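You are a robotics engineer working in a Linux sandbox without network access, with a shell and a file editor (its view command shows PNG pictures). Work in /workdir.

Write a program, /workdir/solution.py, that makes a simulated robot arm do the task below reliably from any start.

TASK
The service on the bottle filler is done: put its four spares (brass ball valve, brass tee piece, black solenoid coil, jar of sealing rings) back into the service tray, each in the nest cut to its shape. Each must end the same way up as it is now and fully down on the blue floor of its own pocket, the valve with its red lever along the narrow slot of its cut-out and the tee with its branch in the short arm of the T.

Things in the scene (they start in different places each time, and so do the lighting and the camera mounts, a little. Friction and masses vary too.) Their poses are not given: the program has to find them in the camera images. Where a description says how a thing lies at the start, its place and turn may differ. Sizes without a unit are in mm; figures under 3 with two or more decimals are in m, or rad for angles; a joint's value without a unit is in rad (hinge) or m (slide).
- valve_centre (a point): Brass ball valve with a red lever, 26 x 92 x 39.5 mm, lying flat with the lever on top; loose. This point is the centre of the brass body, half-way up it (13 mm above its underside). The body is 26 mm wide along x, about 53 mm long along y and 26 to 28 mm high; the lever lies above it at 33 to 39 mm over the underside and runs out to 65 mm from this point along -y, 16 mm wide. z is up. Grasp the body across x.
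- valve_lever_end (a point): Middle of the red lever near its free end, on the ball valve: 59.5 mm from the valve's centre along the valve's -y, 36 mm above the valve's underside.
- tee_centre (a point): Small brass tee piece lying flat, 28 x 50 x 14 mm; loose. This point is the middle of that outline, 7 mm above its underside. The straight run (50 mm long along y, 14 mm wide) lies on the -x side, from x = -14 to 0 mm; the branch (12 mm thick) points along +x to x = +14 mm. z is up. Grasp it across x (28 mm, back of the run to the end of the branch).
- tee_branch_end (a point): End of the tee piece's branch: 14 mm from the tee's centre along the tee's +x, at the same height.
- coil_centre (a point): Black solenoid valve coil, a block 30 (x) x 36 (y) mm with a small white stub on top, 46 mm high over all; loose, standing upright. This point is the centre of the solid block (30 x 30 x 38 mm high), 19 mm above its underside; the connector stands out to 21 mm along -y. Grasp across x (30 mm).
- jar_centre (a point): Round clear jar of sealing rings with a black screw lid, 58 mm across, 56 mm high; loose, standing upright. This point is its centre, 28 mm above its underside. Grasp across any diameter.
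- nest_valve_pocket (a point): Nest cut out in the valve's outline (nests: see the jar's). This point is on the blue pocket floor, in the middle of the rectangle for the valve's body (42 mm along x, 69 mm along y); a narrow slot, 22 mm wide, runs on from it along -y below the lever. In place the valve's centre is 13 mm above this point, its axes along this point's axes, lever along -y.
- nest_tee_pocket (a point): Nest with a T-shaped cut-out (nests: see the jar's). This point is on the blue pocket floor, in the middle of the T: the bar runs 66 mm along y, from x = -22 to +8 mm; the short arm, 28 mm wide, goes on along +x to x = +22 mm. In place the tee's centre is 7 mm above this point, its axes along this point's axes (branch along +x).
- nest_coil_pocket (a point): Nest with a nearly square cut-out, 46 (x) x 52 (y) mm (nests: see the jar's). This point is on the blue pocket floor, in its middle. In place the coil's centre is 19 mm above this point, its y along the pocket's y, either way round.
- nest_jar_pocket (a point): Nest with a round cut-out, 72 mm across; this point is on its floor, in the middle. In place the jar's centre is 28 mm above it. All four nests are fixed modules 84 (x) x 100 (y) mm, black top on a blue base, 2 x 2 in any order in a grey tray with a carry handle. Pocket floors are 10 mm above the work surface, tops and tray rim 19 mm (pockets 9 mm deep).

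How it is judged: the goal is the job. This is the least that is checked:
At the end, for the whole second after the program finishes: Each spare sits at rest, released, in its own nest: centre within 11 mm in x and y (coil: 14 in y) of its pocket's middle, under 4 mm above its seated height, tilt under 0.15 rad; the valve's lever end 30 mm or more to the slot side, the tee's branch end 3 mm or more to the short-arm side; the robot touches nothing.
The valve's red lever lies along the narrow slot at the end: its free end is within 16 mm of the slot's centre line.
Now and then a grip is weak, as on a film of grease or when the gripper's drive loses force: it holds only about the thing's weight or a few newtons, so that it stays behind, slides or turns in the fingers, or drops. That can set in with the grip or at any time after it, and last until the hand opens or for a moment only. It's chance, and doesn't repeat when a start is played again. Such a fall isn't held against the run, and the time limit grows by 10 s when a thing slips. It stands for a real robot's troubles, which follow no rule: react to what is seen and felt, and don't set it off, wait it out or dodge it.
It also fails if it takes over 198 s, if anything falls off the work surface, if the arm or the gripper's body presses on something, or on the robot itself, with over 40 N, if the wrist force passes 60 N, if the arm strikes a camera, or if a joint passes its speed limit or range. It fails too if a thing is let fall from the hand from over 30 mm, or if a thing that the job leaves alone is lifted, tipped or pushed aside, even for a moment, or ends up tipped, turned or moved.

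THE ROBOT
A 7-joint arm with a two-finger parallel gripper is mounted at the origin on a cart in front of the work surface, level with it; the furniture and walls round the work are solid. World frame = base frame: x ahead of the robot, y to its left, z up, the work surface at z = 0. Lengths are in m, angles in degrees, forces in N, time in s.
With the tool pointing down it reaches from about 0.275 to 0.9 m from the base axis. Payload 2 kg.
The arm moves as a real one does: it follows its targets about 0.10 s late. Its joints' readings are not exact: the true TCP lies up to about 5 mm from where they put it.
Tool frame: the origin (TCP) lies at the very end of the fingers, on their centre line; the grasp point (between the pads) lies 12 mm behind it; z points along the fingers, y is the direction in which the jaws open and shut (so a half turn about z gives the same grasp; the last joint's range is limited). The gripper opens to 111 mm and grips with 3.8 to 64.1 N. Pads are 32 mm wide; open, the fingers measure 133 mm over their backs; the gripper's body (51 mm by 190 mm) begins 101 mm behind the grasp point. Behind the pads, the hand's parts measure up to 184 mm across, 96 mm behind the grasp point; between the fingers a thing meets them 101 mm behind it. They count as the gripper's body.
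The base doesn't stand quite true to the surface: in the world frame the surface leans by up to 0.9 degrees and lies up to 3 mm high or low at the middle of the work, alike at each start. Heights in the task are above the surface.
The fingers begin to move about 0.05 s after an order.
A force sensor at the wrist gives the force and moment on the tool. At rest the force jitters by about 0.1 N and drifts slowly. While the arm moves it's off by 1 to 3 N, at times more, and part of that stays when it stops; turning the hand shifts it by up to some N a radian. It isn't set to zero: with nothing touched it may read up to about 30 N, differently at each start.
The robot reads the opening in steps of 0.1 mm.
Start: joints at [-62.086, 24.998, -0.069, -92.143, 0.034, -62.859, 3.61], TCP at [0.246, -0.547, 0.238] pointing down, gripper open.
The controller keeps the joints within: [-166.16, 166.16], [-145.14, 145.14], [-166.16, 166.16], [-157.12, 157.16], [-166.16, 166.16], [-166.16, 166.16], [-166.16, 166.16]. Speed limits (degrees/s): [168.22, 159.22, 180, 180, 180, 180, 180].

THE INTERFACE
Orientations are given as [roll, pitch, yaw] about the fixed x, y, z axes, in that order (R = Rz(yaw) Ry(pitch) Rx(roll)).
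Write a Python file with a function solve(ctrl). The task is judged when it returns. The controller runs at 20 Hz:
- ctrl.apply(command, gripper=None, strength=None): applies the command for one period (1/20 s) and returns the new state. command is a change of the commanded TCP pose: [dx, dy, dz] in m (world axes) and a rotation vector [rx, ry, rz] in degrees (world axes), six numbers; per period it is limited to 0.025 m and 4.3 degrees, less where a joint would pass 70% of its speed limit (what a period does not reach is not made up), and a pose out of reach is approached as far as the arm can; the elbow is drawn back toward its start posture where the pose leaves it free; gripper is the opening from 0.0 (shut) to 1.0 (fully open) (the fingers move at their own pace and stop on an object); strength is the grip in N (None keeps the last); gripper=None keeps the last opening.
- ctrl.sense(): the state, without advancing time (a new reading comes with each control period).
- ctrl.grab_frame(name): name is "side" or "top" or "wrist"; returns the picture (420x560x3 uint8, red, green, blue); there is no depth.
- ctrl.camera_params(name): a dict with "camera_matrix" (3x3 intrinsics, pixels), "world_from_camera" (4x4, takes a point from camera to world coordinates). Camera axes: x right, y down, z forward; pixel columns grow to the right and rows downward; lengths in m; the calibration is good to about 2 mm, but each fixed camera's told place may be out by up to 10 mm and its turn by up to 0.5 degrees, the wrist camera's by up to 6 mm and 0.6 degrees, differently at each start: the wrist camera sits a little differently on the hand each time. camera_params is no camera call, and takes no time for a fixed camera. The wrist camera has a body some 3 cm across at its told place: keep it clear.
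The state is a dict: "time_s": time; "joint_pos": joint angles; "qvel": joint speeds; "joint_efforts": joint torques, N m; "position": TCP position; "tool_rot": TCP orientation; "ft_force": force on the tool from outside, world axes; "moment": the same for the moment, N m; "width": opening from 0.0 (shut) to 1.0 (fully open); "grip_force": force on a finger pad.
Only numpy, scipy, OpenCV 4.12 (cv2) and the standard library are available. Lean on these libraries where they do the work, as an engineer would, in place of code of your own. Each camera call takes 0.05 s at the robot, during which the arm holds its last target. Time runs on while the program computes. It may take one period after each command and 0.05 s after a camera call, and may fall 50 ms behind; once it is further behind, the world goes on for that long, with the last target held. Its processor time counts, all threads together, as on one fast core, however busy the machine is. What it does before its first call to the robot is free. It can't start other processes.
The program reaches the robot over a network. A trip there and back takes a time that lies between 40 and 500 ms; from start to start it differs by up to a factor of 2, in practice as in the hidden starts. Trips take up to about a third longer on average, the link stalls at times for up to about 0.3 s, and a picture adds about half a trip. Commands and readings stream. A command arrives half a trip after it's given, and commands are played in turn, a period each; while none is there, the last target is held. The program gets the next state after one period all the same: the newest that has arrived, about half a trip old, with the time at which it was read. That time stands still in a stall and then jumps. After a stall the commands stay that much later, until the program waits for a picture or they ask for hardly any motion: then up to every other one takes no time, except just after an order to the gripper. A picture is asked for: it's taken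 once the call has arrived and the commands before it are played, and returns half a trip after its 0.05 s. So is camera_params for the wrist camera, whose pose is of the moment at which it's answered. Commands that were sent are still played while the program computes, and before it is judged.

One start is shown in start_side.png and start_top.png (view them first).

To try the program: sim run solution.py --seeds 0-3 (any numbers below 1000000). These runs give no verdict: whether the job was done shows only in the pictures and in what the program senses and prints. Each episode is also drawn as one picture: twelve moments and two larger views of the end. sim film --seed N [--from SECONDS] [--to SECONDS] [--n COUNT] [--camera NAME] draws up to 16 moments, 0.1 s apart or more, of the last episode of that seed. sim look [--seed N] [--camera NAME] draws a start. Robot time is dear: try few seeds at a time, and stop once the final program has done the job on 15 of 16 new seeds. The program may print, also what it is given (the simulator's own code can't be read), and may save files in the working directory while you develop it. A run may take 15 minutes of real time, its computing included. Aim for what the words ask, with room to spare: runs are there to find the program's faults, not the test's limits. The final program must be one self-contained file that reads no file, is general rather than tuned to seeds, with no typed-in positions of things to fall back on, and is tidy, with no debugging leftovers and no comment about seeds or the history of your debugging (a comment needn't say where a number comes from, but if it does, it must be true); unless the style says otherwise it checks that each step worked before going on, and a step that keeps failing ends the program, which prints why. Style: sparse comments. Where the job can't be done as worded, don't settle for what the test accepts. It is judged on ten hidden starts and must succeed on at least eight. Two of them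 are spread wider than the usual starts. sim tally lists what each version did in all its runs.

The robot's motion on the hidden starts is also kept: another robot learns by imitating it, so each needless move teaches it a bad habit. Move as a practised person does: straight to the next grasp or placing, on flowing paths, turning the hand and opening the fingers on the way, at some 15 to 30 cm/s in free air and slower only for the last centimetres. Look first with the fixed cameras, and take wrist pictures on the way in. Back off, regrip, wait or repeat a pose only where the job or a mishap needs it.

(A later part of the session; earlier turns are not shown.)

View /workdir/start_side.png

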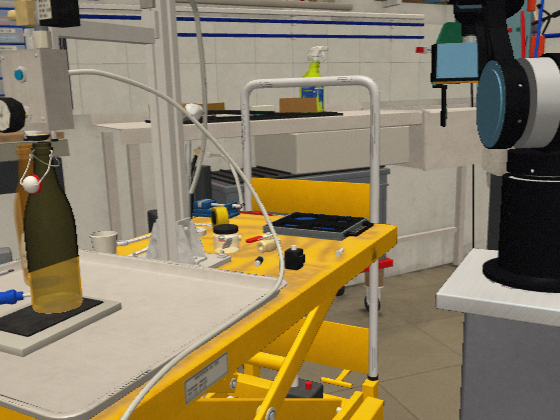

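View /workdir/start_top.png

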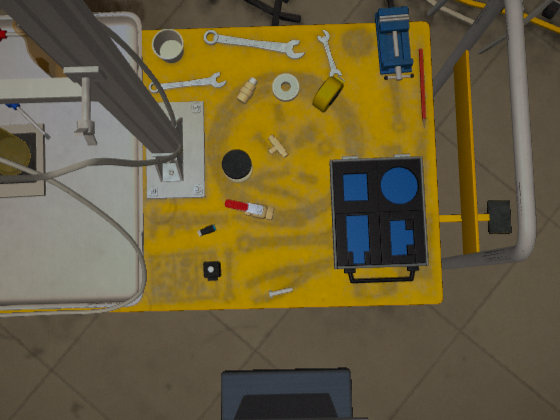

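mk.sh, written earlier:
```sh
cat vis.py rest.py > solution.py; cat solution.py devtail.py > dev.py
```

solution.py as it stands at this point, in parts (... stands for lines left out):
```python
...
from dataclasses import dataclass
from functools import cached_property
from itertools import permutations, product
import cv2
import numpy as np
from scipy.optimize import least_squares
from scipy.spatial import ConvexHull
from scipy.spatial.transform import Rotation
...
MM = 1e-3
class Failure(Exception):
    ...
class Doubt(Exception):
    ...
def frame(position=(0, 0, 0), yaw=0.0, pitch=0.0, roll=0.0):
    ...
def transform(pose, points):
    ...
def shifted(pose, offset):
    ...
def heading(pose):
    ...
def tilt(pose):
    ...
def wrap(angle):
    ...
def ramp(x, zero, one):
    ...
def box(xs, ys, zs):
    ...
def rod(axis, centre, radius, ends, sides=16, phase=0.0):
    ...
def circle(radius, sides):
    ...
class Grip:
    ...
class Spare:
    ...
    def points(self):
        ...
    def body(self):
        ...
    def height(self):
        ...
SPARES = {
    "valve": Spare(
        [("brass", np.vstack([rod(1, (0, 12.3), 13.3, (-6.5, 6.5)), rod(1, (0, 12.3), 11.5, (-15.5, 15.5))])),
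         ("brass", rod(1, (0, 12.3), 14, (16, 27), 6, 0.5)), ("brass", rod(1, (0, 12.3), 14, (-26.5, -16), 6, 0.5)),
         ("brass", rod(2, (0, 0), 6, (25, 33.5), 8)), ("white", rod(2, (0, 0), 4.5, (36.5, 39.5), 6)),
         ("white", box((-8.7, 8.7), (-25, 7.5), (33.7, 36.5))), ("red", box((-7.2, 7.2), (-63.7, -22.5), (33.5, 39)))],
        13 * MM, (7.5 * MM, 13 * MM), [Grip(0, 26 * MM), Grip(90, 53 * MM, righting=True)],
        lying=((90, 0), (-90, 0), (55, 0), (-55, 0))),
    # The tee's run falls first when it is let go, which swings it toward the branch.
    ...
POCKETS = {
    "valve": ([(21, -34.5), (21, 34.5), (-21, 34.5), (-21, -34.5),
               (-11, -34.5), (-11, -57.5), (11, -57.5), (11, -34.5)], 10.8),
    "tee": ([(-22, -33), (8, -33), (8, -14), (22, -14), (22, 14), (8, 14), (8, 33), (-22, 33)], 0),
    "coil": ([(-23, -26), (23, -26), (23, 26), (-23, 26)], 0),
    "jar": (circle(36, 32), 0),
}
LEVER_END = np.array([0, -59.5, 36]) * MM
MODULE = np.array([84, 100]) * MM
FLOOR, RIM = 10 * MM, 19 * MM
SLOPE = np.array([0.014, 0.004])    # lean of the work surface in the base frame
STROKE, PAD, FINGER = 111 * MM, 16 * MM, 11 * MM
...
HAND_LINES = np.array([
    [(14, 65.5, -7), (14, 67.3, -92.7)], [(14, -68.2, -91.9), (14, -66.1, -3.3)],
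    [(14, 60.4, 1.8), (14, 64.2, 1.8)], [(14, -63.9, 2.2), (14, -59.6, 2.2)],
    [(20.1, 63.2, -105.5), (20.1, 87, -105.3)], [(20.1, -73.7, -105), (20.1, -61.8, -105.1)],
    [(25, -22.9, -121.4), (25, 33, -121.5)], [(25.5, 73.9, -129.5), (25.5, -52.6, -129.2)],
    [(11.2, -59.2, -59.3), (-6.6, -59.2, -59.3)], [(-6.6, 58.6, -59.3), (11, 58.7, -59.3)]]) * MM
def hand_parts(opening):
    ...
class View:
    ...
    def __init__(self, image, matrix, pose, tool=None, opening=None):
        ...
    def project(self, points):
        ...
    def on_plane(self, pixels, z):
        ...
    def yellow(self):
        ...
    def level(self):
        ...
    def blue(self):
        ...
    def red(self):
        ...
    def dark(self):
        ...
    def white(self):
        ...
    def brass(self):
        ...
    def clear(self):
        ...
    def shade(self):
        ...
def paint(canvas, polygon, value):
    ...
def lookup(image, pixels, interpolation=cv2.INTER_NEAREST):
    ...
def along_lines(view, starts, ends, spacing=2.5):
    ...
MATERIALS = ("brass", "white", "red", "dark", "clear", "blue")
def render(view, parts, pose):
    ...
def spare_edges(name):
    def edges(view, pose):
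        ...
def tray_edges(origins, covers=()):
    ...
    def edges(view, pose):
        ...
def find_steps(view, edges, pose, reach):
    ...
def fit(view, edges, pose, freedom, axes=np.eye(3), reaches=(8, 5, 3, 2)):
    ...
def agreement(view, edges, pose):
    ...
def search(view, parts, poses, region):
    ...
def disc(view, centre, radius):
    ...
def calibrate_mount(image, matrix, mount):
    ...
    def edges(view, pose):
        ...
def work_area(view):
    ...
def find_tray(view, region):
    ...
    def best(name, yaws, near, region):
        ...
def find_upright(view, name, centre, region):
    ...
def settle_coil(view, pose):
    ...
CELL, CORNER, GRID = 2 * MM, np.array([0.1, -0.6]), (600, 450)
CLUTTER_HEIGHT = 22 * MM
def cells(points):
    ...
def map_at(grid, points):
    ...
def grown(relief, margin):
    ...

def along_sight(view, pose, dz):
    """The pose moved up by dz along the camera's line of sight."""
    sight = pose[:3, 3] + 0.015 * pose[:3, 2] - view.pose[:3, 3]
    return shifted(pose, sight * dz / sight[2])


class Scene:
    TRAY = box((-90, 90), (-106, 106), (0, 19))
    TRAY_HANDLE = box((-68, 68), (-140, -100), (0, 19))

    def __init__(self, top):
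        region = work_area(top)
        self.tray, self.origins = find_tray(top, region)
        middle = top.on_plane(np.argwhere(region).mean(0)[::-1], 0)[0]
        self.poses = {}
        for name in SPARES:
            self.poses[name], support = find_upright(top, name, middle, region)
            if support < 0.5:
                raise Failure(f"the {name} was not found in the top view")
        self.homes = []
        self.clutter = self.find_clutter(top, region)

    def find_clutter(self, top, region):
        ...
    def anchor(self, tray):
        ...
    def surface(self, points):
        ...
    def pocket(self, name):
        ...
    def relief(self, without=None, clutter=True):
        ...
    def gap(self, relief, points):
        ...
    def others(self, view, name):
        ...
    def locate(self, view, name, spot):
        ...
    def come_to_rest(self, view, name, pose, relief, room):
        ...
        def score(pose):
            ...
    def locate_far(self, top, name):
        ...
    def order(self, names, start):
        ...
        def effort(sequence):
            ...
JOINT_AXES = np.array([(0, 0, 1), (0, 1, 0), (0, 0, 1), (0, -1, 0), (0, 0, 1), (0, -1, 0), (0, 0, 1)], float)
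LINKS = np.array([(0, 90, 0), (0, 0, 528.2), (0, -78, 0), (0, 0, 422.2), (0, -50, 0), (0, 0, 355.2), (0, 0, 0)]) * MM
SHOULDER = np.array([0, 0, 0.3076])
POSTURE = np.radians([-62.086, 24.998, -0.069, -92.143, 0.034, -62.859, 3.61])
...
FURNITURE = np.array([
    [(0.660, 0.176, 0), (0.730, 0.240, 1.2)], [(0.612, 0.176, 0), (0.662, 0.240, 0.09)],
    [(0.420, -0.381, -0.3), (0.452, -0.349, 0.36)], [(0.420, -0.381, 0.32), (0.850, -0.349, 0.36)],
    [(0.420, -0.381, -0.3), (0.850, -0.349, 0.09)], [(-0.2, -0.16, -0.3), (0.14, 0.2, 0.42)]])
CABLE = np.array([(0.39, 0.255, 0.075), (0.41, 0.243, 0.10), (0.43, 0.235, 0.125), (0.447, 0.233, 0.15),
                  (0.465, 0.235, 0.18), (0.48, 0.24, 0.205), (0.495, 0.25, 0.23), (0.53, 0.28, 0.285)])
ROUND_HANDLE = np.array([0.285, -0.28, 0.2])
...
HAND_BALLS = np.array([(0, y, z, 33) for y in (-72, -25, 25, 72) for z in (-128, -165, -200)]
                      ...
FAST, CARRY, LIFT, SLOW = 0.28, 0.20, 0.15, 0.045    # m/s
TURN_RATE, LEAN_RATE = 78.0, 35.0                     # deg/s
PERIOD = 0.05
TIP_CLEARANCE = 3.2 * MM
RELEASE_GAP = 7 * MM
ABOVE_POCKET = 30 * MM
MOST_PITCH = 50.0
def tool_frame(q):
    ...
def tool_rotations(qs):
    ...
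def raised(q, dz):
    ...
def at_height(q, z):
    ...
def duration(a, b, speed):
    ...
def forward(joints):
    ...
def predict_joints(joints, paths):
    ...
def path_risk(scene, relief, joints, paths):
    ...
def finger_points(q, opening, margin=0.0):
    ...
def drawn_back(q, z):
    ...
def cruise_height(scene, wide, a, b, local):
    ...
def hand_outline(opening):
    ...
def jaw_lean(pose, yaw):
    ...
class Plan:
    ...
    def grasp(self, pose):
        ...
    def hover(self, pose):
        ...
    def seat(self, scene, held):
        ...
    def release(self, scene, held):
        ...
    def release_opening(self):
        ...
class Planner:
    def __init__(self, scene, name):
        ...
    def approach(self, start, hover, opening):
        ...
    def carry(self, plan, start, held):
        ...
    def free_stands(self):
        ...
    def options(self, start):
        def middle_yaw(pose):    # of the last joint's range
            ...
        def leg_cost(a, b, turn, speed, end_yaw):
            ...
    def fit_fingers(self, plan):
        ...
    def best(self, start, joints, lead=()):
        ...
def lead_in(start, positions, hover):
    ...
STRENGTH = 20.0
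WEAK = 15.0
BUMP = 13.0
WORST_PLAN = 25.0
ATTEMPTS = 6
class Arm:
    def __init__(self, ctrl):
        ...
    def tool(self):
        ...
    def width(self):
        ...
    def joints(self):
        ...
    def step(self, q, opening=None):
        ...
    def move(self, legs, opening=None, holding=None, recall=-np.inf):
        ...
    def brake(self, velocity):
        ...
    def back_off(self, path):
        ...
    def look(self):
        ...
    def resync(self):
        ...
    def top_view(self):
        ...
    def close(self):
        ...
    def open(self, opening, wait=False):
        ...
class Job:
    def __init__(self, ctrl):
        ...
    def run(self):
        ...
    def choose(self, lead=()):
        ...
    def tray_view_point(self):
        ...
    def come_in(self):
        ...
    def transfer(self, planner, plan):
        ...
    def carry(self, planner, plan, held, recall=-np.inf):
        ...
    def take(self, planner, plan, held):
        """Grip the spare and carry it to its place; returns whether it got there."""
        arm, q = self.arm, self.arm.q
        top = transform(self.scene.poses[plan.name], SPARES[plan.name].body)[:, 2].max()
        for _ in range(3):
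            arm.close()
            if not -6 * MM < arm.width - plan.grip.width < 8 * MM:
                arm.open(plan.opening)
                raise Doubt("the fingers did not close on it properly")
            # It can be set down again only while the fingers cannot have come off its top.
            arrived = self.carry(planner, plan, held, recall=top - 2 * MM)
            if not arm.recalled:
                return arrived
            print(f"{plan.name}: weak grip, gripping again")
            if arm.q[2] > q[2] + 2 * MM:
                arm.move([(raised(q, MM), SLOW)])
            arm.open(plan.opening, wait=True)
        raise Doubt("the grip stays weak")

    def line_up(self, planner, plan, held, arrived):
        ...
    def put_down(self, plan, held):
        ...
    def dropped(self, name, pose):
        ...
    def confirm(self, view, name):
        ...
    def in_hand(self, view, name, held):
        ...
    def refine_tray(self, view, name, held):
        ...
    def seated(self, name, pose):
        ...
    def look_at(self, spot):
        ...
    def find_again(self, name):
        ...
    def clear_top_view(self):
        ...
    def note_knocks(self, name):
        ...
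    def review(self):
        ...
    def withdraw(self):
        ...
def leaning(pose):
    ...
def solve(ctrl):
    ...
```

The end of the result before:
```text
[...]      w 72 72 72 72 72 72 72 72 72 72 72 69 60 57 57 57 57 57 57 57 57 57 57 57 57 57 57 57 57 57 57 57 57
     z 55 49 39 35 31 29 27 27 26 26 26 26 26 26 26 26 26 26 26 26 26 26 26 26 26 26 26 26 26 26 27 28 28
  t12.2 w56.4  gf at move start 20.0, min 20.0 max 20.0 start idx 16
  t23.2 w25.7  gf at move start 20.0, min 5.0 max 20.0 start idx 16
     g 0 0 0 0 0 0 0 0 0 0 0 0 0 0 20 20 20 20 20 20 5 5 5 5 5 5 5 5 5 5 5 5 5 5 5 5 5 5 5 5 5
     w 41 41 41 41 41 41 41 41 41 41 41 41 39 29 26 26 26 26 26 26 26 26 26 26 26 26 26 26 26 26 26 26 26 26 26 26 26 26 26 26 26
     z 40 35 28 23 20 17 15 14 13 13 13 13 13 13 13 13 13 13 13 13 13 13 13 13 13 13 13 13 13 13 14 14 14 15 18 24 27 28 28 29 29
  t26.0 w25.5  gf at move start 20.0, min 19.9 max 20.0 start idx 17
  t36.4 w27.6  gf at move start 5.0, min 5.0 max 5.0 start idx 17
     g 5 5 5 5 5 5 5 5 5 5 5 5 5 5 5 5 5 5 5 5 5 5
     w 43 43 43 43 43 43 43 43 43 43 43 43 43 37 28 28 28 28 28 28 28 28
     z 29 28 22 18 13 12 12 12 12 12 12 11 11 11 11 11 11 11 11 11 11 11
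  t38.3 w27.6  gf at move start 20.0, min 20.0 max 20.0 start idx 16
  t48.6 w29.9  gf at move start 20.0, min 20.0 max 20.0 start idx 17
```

```bash
cd /workdir && python3 - <<'E'
s=open('rest.py').read()
def rep(a,b,n=1):
    global s
    assert s.count(a)==n,(a,s.count(a))
    s=s.replace(a,b)
rep("""            if arm.q[2] > q[2] + 2 * MM:
                arm.move([(raised(q, MM), SLOW)])
            arm.open(plan.opening, wait=True)
""","""            if arm.q[2] > q[2] + 5 * MM:
                arm.move([(raised(q, 4 * MM), SLOW)])
            arm.open(plan.opening, wait=True)
            if arm.q[2] > q[2] + MM:
                arm.move([(q, SLOW)])
""")
open('rest.py','w').write(s)
E
sh mk.sh; python3 -c "import pyflakes" ; python3 - <<'E'
import ast,re,collections
src=open('/workdir/solution.py').read();t=ast.parse(src)
names=collections.Counter(n.id for n in ast.walk(t) if isinstance(n,ast.Name) and isinstance(n.ctx,ast.Load))
attrs=collections.Counter(n.attr for n in ast.walk(t) if isinstance(n,ast.Attribute) and isinstance(n.ctx,ast.Load))
for n in ast.walk(t):
    if isinstance(n,(ast.FunctionDef,ast.ClassDef)) and not names[n.name] and not attrs[n.name]:print('unused def',n.name)
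    if isinstance(n,ast.Name) and isinstance(n.ctx,ast.Store) and not names[n.id] and not attrs[n.id]:print('unused',n.id,n.lineno)
    if isinstance(n,ast.FunctionDef):
        ld={m.id for m in ast.walk(n) if isinstance(m,ast.Name) and isinstance(m.ctx,ast.Load)}
        for m in ast.walk(n):
            if isinstance(m,ast.Name) and isinstance(m.ctx,ast.Store) and m.id not in ld and m.id!='_':print('local',n.name,m.id)
        for a in n.args.args:
            if a.arg not in ld:print('arg',n.name,a.arg)
E
sed -n '/^STRENGTH/,$p' solution.py
```

```text
unused def __init__
unused def blue
unused def red
unused def dark
unused def white
unused def brass
unused def __init__
unused def __init__
unused def __init__
unused def __init__
arg in_hand self
unused _ 360
unused _ 360
unused _ 407
unused _ 419
unused _ 457
unused _ 701
unused _ 1028
unused _ 1032
unused _ 1043
unused _ 1048
unused _ 1060
unused _ 1071
unused _ 1164
unused _ 1184
unused _ 1291
unused _ 209
unused _ 214
unused _ 219
unused _ 230
unused _ 295
unused _ 370
unused _ 404
unused _ 806
unused _ 1045
unused _ 1129
unused _ 386
unused _ 386
unused _ 576
unused _ 597
unused _ 604
unused _ 900
unused _ 1242
unused _ 97
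unused _ 550
unused _ 603
unused _ 575
unused _ 277
unused _ 278
unused _ 367
unused _ 991
unused _ 372
STRENGTH = 20.0
WEAK = 15.0
BUMP = 13.0
WORST_PLAN = 25.0
ATTEMPTS = 6


class Arm:
    def __init__(self, ctrl):
        self.ctrl, self.state = ctrl, ctrl.sense()
        self.q = np.r_[self.state["position"], self.state["tool_rot"][2], 0.0]
        self.free_force = np.array(self.state["ft_force"])
        self.slipped_at, self.recalled = None, False
        camera = ctrl.camera_params("wrist")
        self.matrix = np.array(camera["camera_matrix"])
        told = np.linalg.inv(self.tool) @ camera["world_from_camera"]
        self.mount = calibrate_mount(ctrl.grab_frame("wrist"), self.matrix, told)

    @property
    def tool(self):
        return frame(self.state["position"], *self.state["tool_rot"][::-1])

    @property
    def width(self):
        return self.state["width"] * STROKE

    @property
    def joints(self):
        return np.radians(self.state["joint_pos"])

    def step(self, q, opening=None):
        before, after = tool_rotations(np.array([self.q, q]))
        turn = Rotation.from_matrix(after @ before.T).as_rotvec(degrees=True)
        gripper = {} if opening is None else {"gripper": min(opening / STROKE, 1.0), "strength": STRENGTH}
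        self.state = self.ctrl.apply(np.r_[q[:3] - self.q[:3], turn], **gripper)
        self.q = q

    def move(self, legs, opening=None, holding=None, recall=-np.inf):
        """Flow through (pose, speed) legs; the fingers take their opening after the first one.

        Returns False if it stopped early: on a bump, because the width of the grip left holding,
        or because the grip went weak below the height recall.
        """
        corners = np.array([self.q] + [q for q, _ in legs])
        times = np.r_[0, np.cumsum([duration(a, b, v) + 1e-6 for a, (b, v) in zip(corners, legs)])]
        window = np.hanning(12)[1:-1]
        clock = np.arange(2 - len(window), np.ceil(times[-1] / PERIOD) + len(window)) * PERIOD
        path = np.stack([np.convolve(np.interp(clock, times, c), window / window.sum(), "valid") for c in corners.T], 1)
        first_leg = int(times[1] / PERIOD)
        self.slipped_at, self.recalled = None, False
        for i, q in enumerate(path):
            velocity = q - self.q
            self.step(q, opening if i == min(first_leg + 8, len(path) - 1) else None)
            if np.linalg.norm(self.state["position"] - corners[0, :3]) > 4 * MM:
                load = self.state["ft_force"] - self.free_force
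                if np.linalg.norm(load) > BUMP:
                    self.back_off(path[:i])
                    return False
                self.free_force = self.free_force + 0.1 * load
            if holding is not None and abs(self.width - holding) > 4 * MM:
                self.slipped_at = self.tool
                self.brake(velocity * (i < len(path) - 8))
                return False
            if self.state["grip_force"] < WEAK and i < first_leg + 3 and q[2] + 2 * velocity[2] < recall:
                self.recalled = True
                self.brake(velocity)
                return False
        return True

    def brake(self, velocity):
        for share in (0.8, 0.55, 0.3, 0.1):
            self.step(self.q + share * velocity)

    def back_off(self, path):
        touch = np.linalg.norm(path[:, :3] - self.state["position"], axis=1).argmin() if len(path) else 0
        for q in path[max(touch - 6, 0):][::-1]:
            self.step(q)

    def look(self):
        """A wrist picture, with the pose at which the arm has come to rest."""
        for _ in range(3):
            self.step(self.q)
        image = self.ctrl.grab_frame("wrist")
        self.state = self.ctrl.sense()
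        for _ in range(12):
            if np.abs(self.state["qvel"]).max() < 1.5:
                break
            self.step(self.q)
        error = np.linalg.inv(tool_frame(self.q)) @ self.tool
        if np.linalg.norm(error[:3, 3]) > 4 * MM or Rotation.from_matrix(error[:3, :3]).magnitude() > 0.03:
            self.resync()
        return View(image, self.matrix, self.tool @ self.mount, self.tool, self.width)

    def resync(self):
        """The controller drops what a period does not reach: carry on from where the arm really is."""
        for _ in range(10):
            self.step(self.q)
        _, pitch, yaw = self.state["tool_rot"]
        self.q = np.r_[self.state["position"], self.q[3] + wrap(yaw - self.q[3]), pitch]
        roll = Rotation.from_matrix(tool_frame(self.q)[:3, :3] @ self.tool[:3, :3].T).as_rotvec(degrees=True)
        for _ in range(5):
            self.state = self.ctrl.apply(np.r_[0, 0, 0, roll / 5])

    def top_view(self):
        camera = self.ctrl.camera_params("top")
        image = self.ctrl.grab_frame("top")
        return View(image, np.array(camera["camera_matrix"]), np.array(camera["world_from_camera"]))

    def close(self):
        """Shut the fingers and wait until they have stopped."""
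        start, last = self.width, self.state
        self.step(self.q, 0.0)
        for _ in range(40):
            self.step(self.q)
            if self.state["time_s"] - last["time_s"] > 0.04:
                still = abs(self.state["width"] - last["width"]) * STROKE < 0.3 * MM
                if still and self.width < start - 2 * MM:
                    break
                last = self.state

    def open(self, opening, wait=False):
        for order in (opening, None, None, None):
            self.step(self.q, order)
        for _ in range(30 * wait):
            if self.width > opening - 2 * MM:
                break
            self.step(self.q)


# ---------------------------------------------------------------- the job

class Job:
    def __init__(self, ctrl):
        self.arm = Arm(ctrl)
        self.scene = Scene(self.arm.top_view())
        self.todo, self.knocked = list(SPARES), set()

    def run(self):
        self.come_in()
        attempts = dict.fromkeys(SPARES, 0)
        while self.todo:
            planner, plan = self.choose()
            name = plan.name
            attempts[name] += 1
            if attempts[name] > ATTEMPTS:
                raise Failure(f"the {name} is still not in its nest after {ATTEMPTS} tries")
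            try:
                self.transfer(planner, plan)
            except Doubt as reason:
                print(f"{name}: {reason}")
                self.find_again(name)
            if self.seated(name, self.scene.poses[name]):
                self.todo.remove(name)
                print(f"{name}: in its nest")
            else:
                self.note_knocks(name)
            if not self.todo and self.knocked:
                self.review()
        self.withdraw()

    def choose(self, lead=()):
        plans = []
        for name in self.scene.order(self.todo, lead[-1] if lead else self.arm.q[:3]):
            planner = Planner(self.scene, name)
            plan = planner.best(self.arm.q, self.arm.joints, lead)
            if plan is not None and plan.cost < WORST_PLAN:
                plans.append((planner, plan))
                if plan.cost < 11:
                    break
        if not plans:
            raise Failure(f"no safe grasp for: {', '.join(self.todo)}")
        return min(plans, key=lambda p: p[1].cost)

    def tray_view_point(self):
        x, y = self.scene.tray[:2, 3]
        return np.array([x - 0.04, max(y + 0.04, -0.12), 0.16])

    def come_in(self):
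        """Round the handle toward the first spare; a picture over the tray gives the true heights."""
        arm, scene = self.arm, self.scene
        lead = (ROUND_HANDLE, self.tray_view_point())
        _, plan = self.choose(lead)
        if not arm.move([(q, FAST) for q in lead_in(arm.q, lead, plan.hover(scene.poses[plan.name]))]):
            raise Failure("bumped into something on the way in")
        view, edges = arm.look(), tray_edges(scene.origins)
        for x, y in ((0, 0), *product((12, -12), repeat=2)):
            start = leaning(shifted(scene.tray, np.array([x, y, 3]) * MM))
            tray, support = fit(view, edges, start, (15, 15, 5, 0.5, 0.5, 2), reaches=(16, 10, 5, 3, 2))
            if support > 0.7:
                return scene.anchor(frame(tray[:3, 3], heading(tray)))
        raise Failure("the wrist camera does not find the tray")

    def transfer(self, planner, plan):
        """One try at moving a spare."""
        arm, scene, name = self.arm, self.scene, plan.name
        up, over, hover = planner.approach(arm.q, plan.hover(scene.poses[name]), plan.opening)
        if not arm.move([(up, LIFT), (over, FAST), (hover, LIFT)], plan.opening):
            raise Doubt("bumped on the way to it")
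        scene.poses[name] = pose = self.confirm(arm.look(), name)
        q, held = plan.grasp(pose)
        if abs(q[3] - plan.yaw) > 20 or np.linalg.norm(plan.hover(pose)[:2] - hover[:2]) > 15 * MM:
            return    # seen well now, but it needs a new plan
        lined_up = drawn_back(q, 0.65 * hover[2] + 0.35 * q[2])
        if not arm.move([(lined_up, LIFT), (drawn_back(q, q[2] + 10 * MM), LIFT), (q, SLOW)]):
            raise Doubt("bumped going down to it")
        arrived = self.take(planner, plan, held)
        self.put_down(plan, self.line_up(planner, plan, held, arrived))

    def carry(self, planner, plan, held, recall=-np.inf):
        up, over, above = planner.carry(plan, self.arm.q, held)
        return self.arm.move([(up, LIFT), (over, CARRY), (above, 0.1)], holding=self.arm.width, recall=recall)

    def take(self, planner, plan, held):
        """Grip the spare and carry it to its place; returns whether it got there."""
        arm, q = self.arm, self.arm.q
        top = transform(self.scene.poses[plan.name], SPARES[plan.name].body)[:, 2].max()
        for _ in range(3):
            arm.close()
            if not -6 * MM < arm.width - plan.grip.width < 8 * MM:
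                arm.open(plan.opening)
                raise Doubt("the fingers did not close on it properly")
            # It can be set down again only while the fingers cannot have come off its top.
            arrived = self.carry(planner, plan, held, recall=top - 2 * MM)
            if not arm.recalled:
                return arrived
            print(f"{plan.name}: weak grip, gripping again")
            if arm.q[2] > q[2] + 5 * MM:
                arm.move([(raised(q, 4 * MM), SLOW)])
            arm.open(plan.opening, wait=True)
            if arm.q[2] > q[2] + MM:
                arm.move([(q, SLOW)])
        raise Doubt("the grip stays weak")

    def line_up(self, planner, plan, held, arrived):
        """Check the spare in the hand over its place; returns its pose in the hand."""
        arm, name = self.arm, plan.name
        for _ in range(4):
            last_felt = (arm.tool if arm.slipped_at is None else arm.slipped_at) @ held
            view = arm.look() if arm.width > 4 * MM else None
            if arm.width <= 4 * MM:
                self.scene.poses[name] = last_felt
                raise Doubt("slipped out of the fingers")
            held = self.in_hand(view, name, held)
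            if arrived:
                self.refine_tray(view, name, held)
                q = plan.release(self.scene, held)
                if np.linalg.norm(q[:2] - arm.q[:2]) < 15 * MM and np.abs(q[3:] - arm.q[3:]).max() < 15:
                    return held
            arrived = self.carry(planner, plan, held)
        raise Failure(f"the {name} keeps moving in the fingers")

    def put_down(self, plan, held):
        arm, scene, name = self.arm, self.scene, plan.name
        q = plan.release(scene, held)
        arm.move([(at_height(q, 0.4 * q[2] + 0.6 * arm.q[2]), 0.08), (q, SLOW)])
        arm.open(plan.release_opening)
        if plan.stand is not None:
            scene.poses[name] = plan.stand
            raise Doubt("stood up again on the work surface")
        expected = self.dropped(name, tool_frame(q) @ held)
        scene.poses[name], support = fit(arm.look(), spare_edges(name), expected, (4, 4, 0, 0, 0, 6))
        if support < 0.5 or not self.seated(name, scene.poses[name]):
            raise Doubt("not seen to be seated")

    def dropped(self, name, pose):
        return frame(np.r_[pose[:2, 3], self.scene.pocket(name)[2, 3]], heading(pose))

    def confirm(self, view, name):
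        """The spare's exact pose, from the hover picture."""
        expected = self.scene.poses[name]
        level = tilt(expected) <= 1
        freedom = (5, 5, 0, 0, 0, 0 if name == "jar" else 6) if level else (5, 5, 0, 3, 3, 6)
        pose, support = fit(view, spare_edges(name), expected, freedom)
        if level and support < 0.6:
            pose, support = find_upright(view, name, expected[:3, 3], disc(view, expected[:3, 3], 0.03))
        elif level and name == "coil" and support < 0.9:
            pose, support = settle_coil(view, pose)
        if support < (0.55 if level else 0.4):
            raise Doubt("not where it was expected")
        return pose

    def in_hand(self, view, name, held):
        """The spare's pose in the hand: it can slide between the pads and turn about the jaws' axis."""
        spare, edges, axes = SPARES[name], spare_edges(name), view.tool[:3, :3]
        pose, support = fit(view, edges, view.tool @ held, (1.5, 1, 3, 0, 1.5, 0), axes, reaches=(4, 3, 2, 2))
        if support < 0.65:
            pivot = transform(view.tool @ held, np.array([0, 0, spare.middle]))
            guesses = []
            for drop, turn in product(np.arange(0, spare.height, 5 * MM), range(-90, 91, 10)):
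                guess = frame(pivot - (0, 0, drop))
                guess[:3, :3] = Rotation.from_rotvec(axes[:, 1] * turn, degrees=True).as_matrix()
                guess = guess @ frame(-pivot) @ view.tool @ held
                strength = find_steps(view, edges, guess, 4)[3]
                guesses.append((np.minimum(strength, 0.4).sum() / (len(strength) + 20), guess))
            for _, guess in sorted(guesses, key=lambda g: -g[0])[:8]:
                guess, found = fit(view, edges, guess, (4, 1, 4, 0, 8, 0), axes, reaches=(6, 4, 3, 2))
                if found > max(support + 0.05, 0.5):
                    pose, support = guess, found
        # Distance is the least certain thing in a picture, and a spare does not slide upward.
        middle = np.array([0, 0, spare.middle])
        ceiling = transform(view.tool @ held, middle)[2] + 0.5 * MM
        if transform(pose, middle)[2] > ceiling:
            pose = along_sight(view, pose, ceiling - transform(pose, middle)[2])
        return np.linalg.inv(view.tool) @ pose

    def refine_tray(self, view, name, held):
        scene = self.scene
        covers = [(name, view.tool @ held)] + [(n, p) for n, p in scene.poses.items() if n != name]
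        edges = tray_edges(scene.origins, covers)
        tray, support = fit(view, edges, leaning(scene.tray), (2, 2, 2, 0, 0, 0.5), reaches=(5, 3, 2))
        if support > 0.6:
            scene.tray = shifted(scene.tray, (tray - scene.tray)[:3, 3] * (0.5, 0.5, 0))

    def seated(self, name, pose):
        """Level, at the height of the floor and within the walls of its own pocket."""
        inside = np.linalg.inv(self.scene.pocket(name)) @ pose
        points = transform(inside, SPARES[name].points)
        outline = np.float32(POCKETS[name][0])
        low = points[points[:, 2] < points[:, 2].min() + RIM - FLOOR, :2] / MM
        overlap = -min(cv2.pointPolygonTest(outline, tuple(p), True) for p in low.tolist())
        right_way = name not in ("valve", "tee") or abs(heading(inside)) < 12
        if name == "valve":
            right_way &= abs(transform(inside, LEVER_END)[0]) < 9 * MM
        return tilt(inside) < 6 and abs(inside[2, 3]) < 3.5 * MM and overlap < 1.0 and right_way

    def look_at(self, spot):
        """Open the hand high over a spot and take a picture."""
        arm, scene = self.arm, self.scene
        wide = grown(scene.relief(), 14 * MM)
        up = drawn_back(arm.q, max(cruise_height(scene, wide, arm.q, arm.q, hand_outline(STROKE)) + 20 * MM, 0.085))
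        goals, costs = [], []
        for turn, dx, dy in product((0, -45, 45), (0, -0.05, 0.05), (0, -0.05)):
            yaw = arm.q[3] + turn
            goals.append(np.r_[spot[:2] + (dx, dy) - 0.03 * frame(yaw=yaw)[:2, 0], 0.11, yaw, 0])
            costs.append(abs(turn) / 45 + 20 * np.hypot(dx, dy))
        paths = np.array([np.vstack([arm.q, np.linspace(up, goal, 10)]) for goal in goals])
        goal = goals[np.argmin(costs + path_risk(scene, wide, arm.joints, paths))]
        arm.move([(up, LIFT), (goal, FAST)], STROKE)
        return arm.look()

    def find_again(self, name):
        scene = self.scene
        spot = scene.poses[name][:3, 3]
        for _ in range(3):
            view = self.look_at(spot)
            pose = scene.locate(view, name, spot)
            if pose is None:
                top = self.clear_top_view()
                pose = scene.locate_far(top, name)
            elif np.linalg.norm(pose[:2, 3] - spot[:2]) < 0.09:
                scene.poses[name] = pose
                return
            spot = pose[:3, 3]
        raise Failure(f"the {name} is lost")

    def clear_top_view(self):
        arm = self.arm
        aside = np.r_[ROUND_HANDLE, np.clip(arm.q[3], -150, 70), 0]
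        arm.move([(np.r_[0.45, -0.08, 0.16, (arm.q[3] + aside[3]) / 2, 0], FAST), (aside, FAST)])
        top = arm.top_view()
        arm.move([(np.r_[0.45, -0.08, 0.16, aside[3:]], FAST)])
        return top

    def note_knocks(self, name):
        """A spare that went astray may have knocked those already in the nests near it."""
        poses = self.scene.poses
        self.knocked |= {other for other in SPARES if other not in self.todo
                         and np.linalg.norm(poses[other][:2, 3] - poses[name][:2, 3]) < 0.1}

    def review(self):
        view = self.look_at(np.mean([self.scene.poses[name][:3, 3] for name in self.knocked], 0))
        for name in sorted(self.knocked):
            pose, support = fit(view, spare_edges(name), self.scene.poses[name], (4, 4, 0, 0, 0, 6))
            if support < 0.6 or not self.seated(name, pose):
                self.find_again(name)
                if not self.seated(name, self.scene.poses[name]):
                    self.todo.append(name)
        self.knocked.clear()

    def withdraw(self):
        wide = grown(self.scene.relief(), 14 * MM)
        z = cruise_height(self.scene, wide, self.arm.q, self.arm.q, hand_outline(self.arm.width)) + 30 * MM
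        self.arm.move([(drawn_back(self.arm.q, z), LIFT)])


def leaning(pose):
    """The pose tipped by the lean of the work surface."""
    tipped = pose.copy()
    tipped[:3, :3] = Rotation.from_rotvec([SLOPE[1], -SLOPE[0], 0]).as_matrix() @ pose[:3, :3]
    return tipped


def solve(ctrl):
    try:
        Job(ctrl).run()
    except Failure as reason:
        print(f"stopped: {reason}")
```

```bash
cd /workdir && cat tp.py | head -20; cat > sup.py <<'E'
from solution import *
import re
src=open('tp.py').read()
E
ls d | head -60 | tr '\n' ' '
```

```text
import solution,pickle,time,sys
from solution import *
np.set_printoptions(precision=3,suppress=True,linewidth=200)
log,pics=pickle.load(open('d/survey.pkl','rb'));P={p[0]:p for p in pics}
class A: pass
for i in [*range(1,7),*range(9,45)][int(sys.argv[1]):int(sys.argv[2])]:
    im=cv2.imread(f'pics/look_{i}.png');top=View(im[...,::-1],P['top'][2]['camera_matrix'],P['top'][2]['world_from_camera'])
    j=Job.__new__(Job);j.scene=sc=Scene(top);j.todo=list(SPARES);j.arm=a=A();a.q=np.array([.246,-.547,.238,-65.8,0]);a.joints=POSTURE
    sc.anchor(shifted(sc.tray,(-.006,-.003,.004)))
    lead=(ROUND_HANDLE,j.tray_view_point());o=f'{i}:'
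    while j.todo:
        t=time.process_time()
        try: pl,p=j.choose(lead)
        except Failure as e: o+=str(e);break
        t=time.process_time()-t
        q,held=p.grasp(sc.poses[p.name]);r=p.release(sc,held);c=pl.carry(p,q,held)
        cs=[a.q,*lead_in(a.q,lead,q),q,r];path=np.vstack([np.linspace(x,y,12) for x,y in zip(cs,cs[1:])])
        a.joints=predict_joints(a.joints,path[None])[0,-1];a.q=r;lead=()
        o+=f' | {p.name[0]}{p.grip.turn if p.name!="jar" else ""} y{p.yaw:.0f}>{p.place_yaw:.0f} p{p.pitch:.0f} c{p.cost:.1f} g{(p.opening-p.grip.width)*500:.0f} s{p.slide*1e3:.0f} l{p.lift*1e3:.0f} z{(c[0][2]-q[2])*1e3:.0f} {t:.2f}s'
        sc.poses[p.name]=j.dropped(p.name,tool_frame(r)@held);assert j.seated(p.name,sc.poses[p.name]);j.todo.remove(p.name)
he.pkl probe_1799222103070.pkl probe_1799222103109.pkl run_362700.pkl run_363350.pkl run_363567.pkl run_369469.pkl run_375704.pkl run_377553.pkl run_386096.pkl run_386338.pkl run_389107.pkl run_390561.pkl run_391413.pkl survey.pkl survey2.pkl
```

```bash
cd /workdir && cat > sup.py <<'E'
import pickle
from solution import *
np.set_printoptions(precision=2,suppress=True,linewidth=200)
log,pics=pickle.load(open('d/survey.pkl','rb'));P={p[0]:p for p in pics}
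R={n:[] for n in [*SPARES,'tray']};can=None
for i in [*range(1,7),*range(9,45)]:
    im=cv2.imread(f'pics/look_{i}.png');top=View(im[...,::-1],P['top'][2]['camera_matrix'],P['top'][2]['world_from_camera'])
    if can is None: can=cv2.resize(im,None,fx=2,fy=2)
    region=work_area(top);middle=top.on_plane(np.argwhere(region).mean(0)[::-1],0)[0]
    t,_=find_tray(top,region);R['tray'].append((*t[:2,3],heading(t)))
    for n,c in zip(SPARES,[(0,0,255),(0,255,0),(255,0,0),(255,255,255)]):
        p,s=find_upright(top,n,middle,region);R[n].append((*p[:2,3],s));cv2.circle(can,tuple((top.project(p[None,:3,3])[0]*2).astype(int)),4,c,-1)
for n,r in R.items():r=np.array(r);print(n,r.min(0),r.max(0),np.sort(r[:,2])[:5])
cv2.imwrite('f.png',can)
E
python3 sup.py
```

View /workdir/f.png

```text
valve [ 0.43 -0.03  0.87] [0.67 0.22 0.99] [0.87 0.87 0.88 0.88 0.89]
tee [ 0.42 -0.01  0.93] [0.72 0.23 1.  ] [0.93 0.97 0.98 0.99 0.99]
coil [ 0.41 -0.05  0.94] [0.72 0.24 1.  ] [0.94 0.95 0.95 0.95 0.95]
jar [ 0.43 -0.03  0.96] [0.72 0.23 1.  ] [0.96 0.97 0.98 0.99 0.99]
tray [   0.52   -0.2  -101.63] [  0.62  -0.1  -78.84] [-101.63 -101.53 -101.35 -100.69 -100.28]
```

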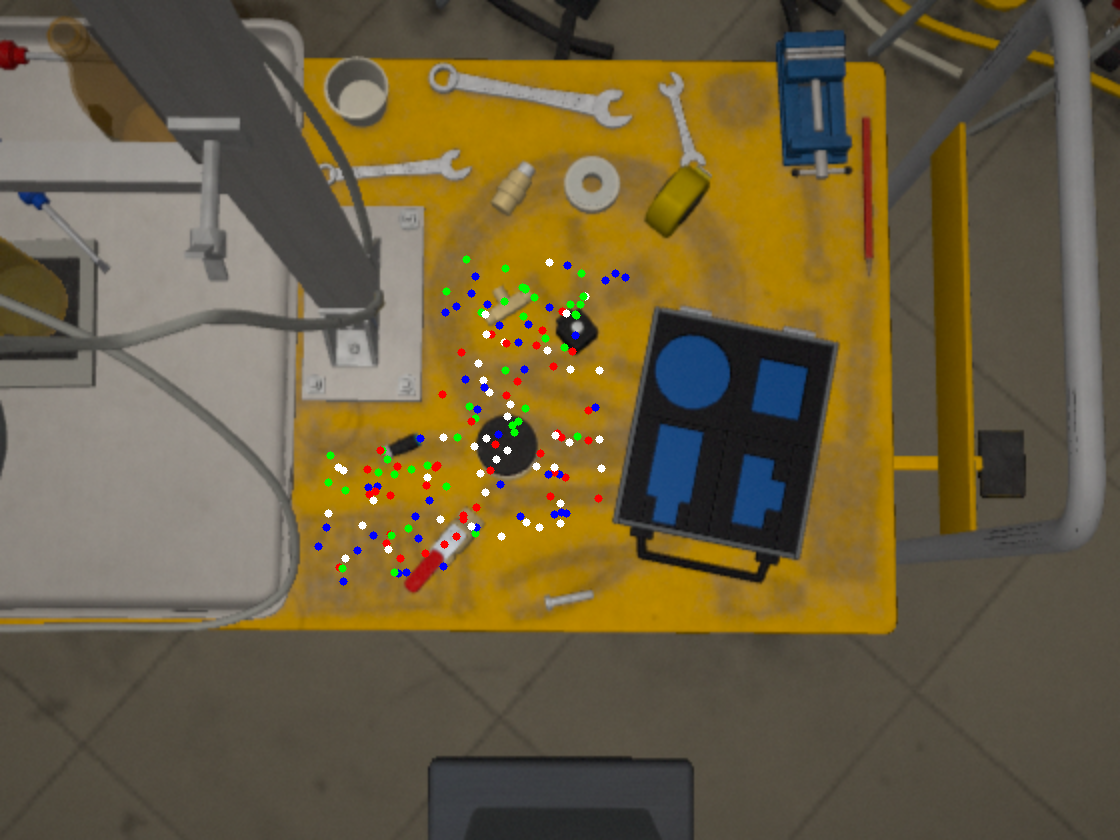

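```bash
cd /workdir && python3 - <<'E'
s=open('rest.py').read()
def rep(a,b,n=1):
    global s
    assert s.count(a)==n,(a,s.count(a))
    s=s.replace(a,b)
rep("            if support < 0.5:\n                raise Failure(f\"the {name} was not","            if support < 0.35:\n                raise Failure(f\"the {name} was not")
rep("0.08), (q, SLOW)])\n        arm.open(plan.release","0.08), (q, SLOW)], holding=arm.width)\n        arm.open(plan.release")
rep("""WEAK = 15.0
BUMP = 13.0
WORST_PLAN = 25.0
""","""WEAK = 15.0
BUMP = 13.0
WORST_PLAN = 25.0
""")
rep("STRENGTH = 20.0\nWEAK = 15.0\nBUMP = 13.0\n","STRENGTH, WEAK, BUMP = 20.0, 15.0, 13.0    # N\n")
i=s.index("def leaning(pose)");j=s.index("def solve(")
blk=s[i:j];s=s[:i]+s[j:]
rep("class Scene:",blk+"class Scene:")
open('rest.py','w').write(s)
s=open('tp.py').read()
s=s.replace("    lead=(ROUND","""    rng=np.random.default_rng(i);c0=np.array([.57,-.15]);d=sc.tray[:2,3]-c0
    sc.tray=frame(np.r_[c0+1.5*d,sc.tray[2,3]],-90+1.6*(heading(sc.tray)+90))
    for n in SPARES:
        rel=grown(sc.relief(without=n),8*MM)
        for f in (1.35,1.25,1.15,1.05,1.0):
            p=sc.poses[n].copy();p[:2,3]=np.array([.565,.1])+f*(p[:2,3]-(.565,.1));p[2,3]=sc.surface(p[:3,3])
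            pts=transform(p,SPARES[n].points)
            if map_at(rel,pts).max()==0 and pts[:,1].max()<.275:sc.poses[n]=p;break
    lead=(ROUND""")
open('tw.py','w').write(s)
E
sh mk.sh; python3 tw.py 0 42 > tw.txt; grep -c . tw.txt; grep -E "no safe|c[12][0-9]\." tw.txt
```

```text
42
27: | v0 y-35>-180 p0 c5.2 g8 s0 l0 z42 0.07s | t0 y-133>-180 p0 c6.0 g7 s0 l0 z38 0.05s | j y-106>-105 p0 c3.3 g8 s0 l0 z38 0.07s | c90 y-78>90 p0 c10.7 g12 s0 l0 z82 0.13s
36: | c0 y-17>-9 p15 c5.8 g8 s0 l0 z38 0.06s | j y-0>-9 p0 c4.5 g8 s0 l0 z41 0.86s | t0 y64>-9 p0 c12.5 g7 s0 l0 z37 0.24s | v0 y110>-9 p0 c5.2 g8 s0 l0 z42 0.05s
```

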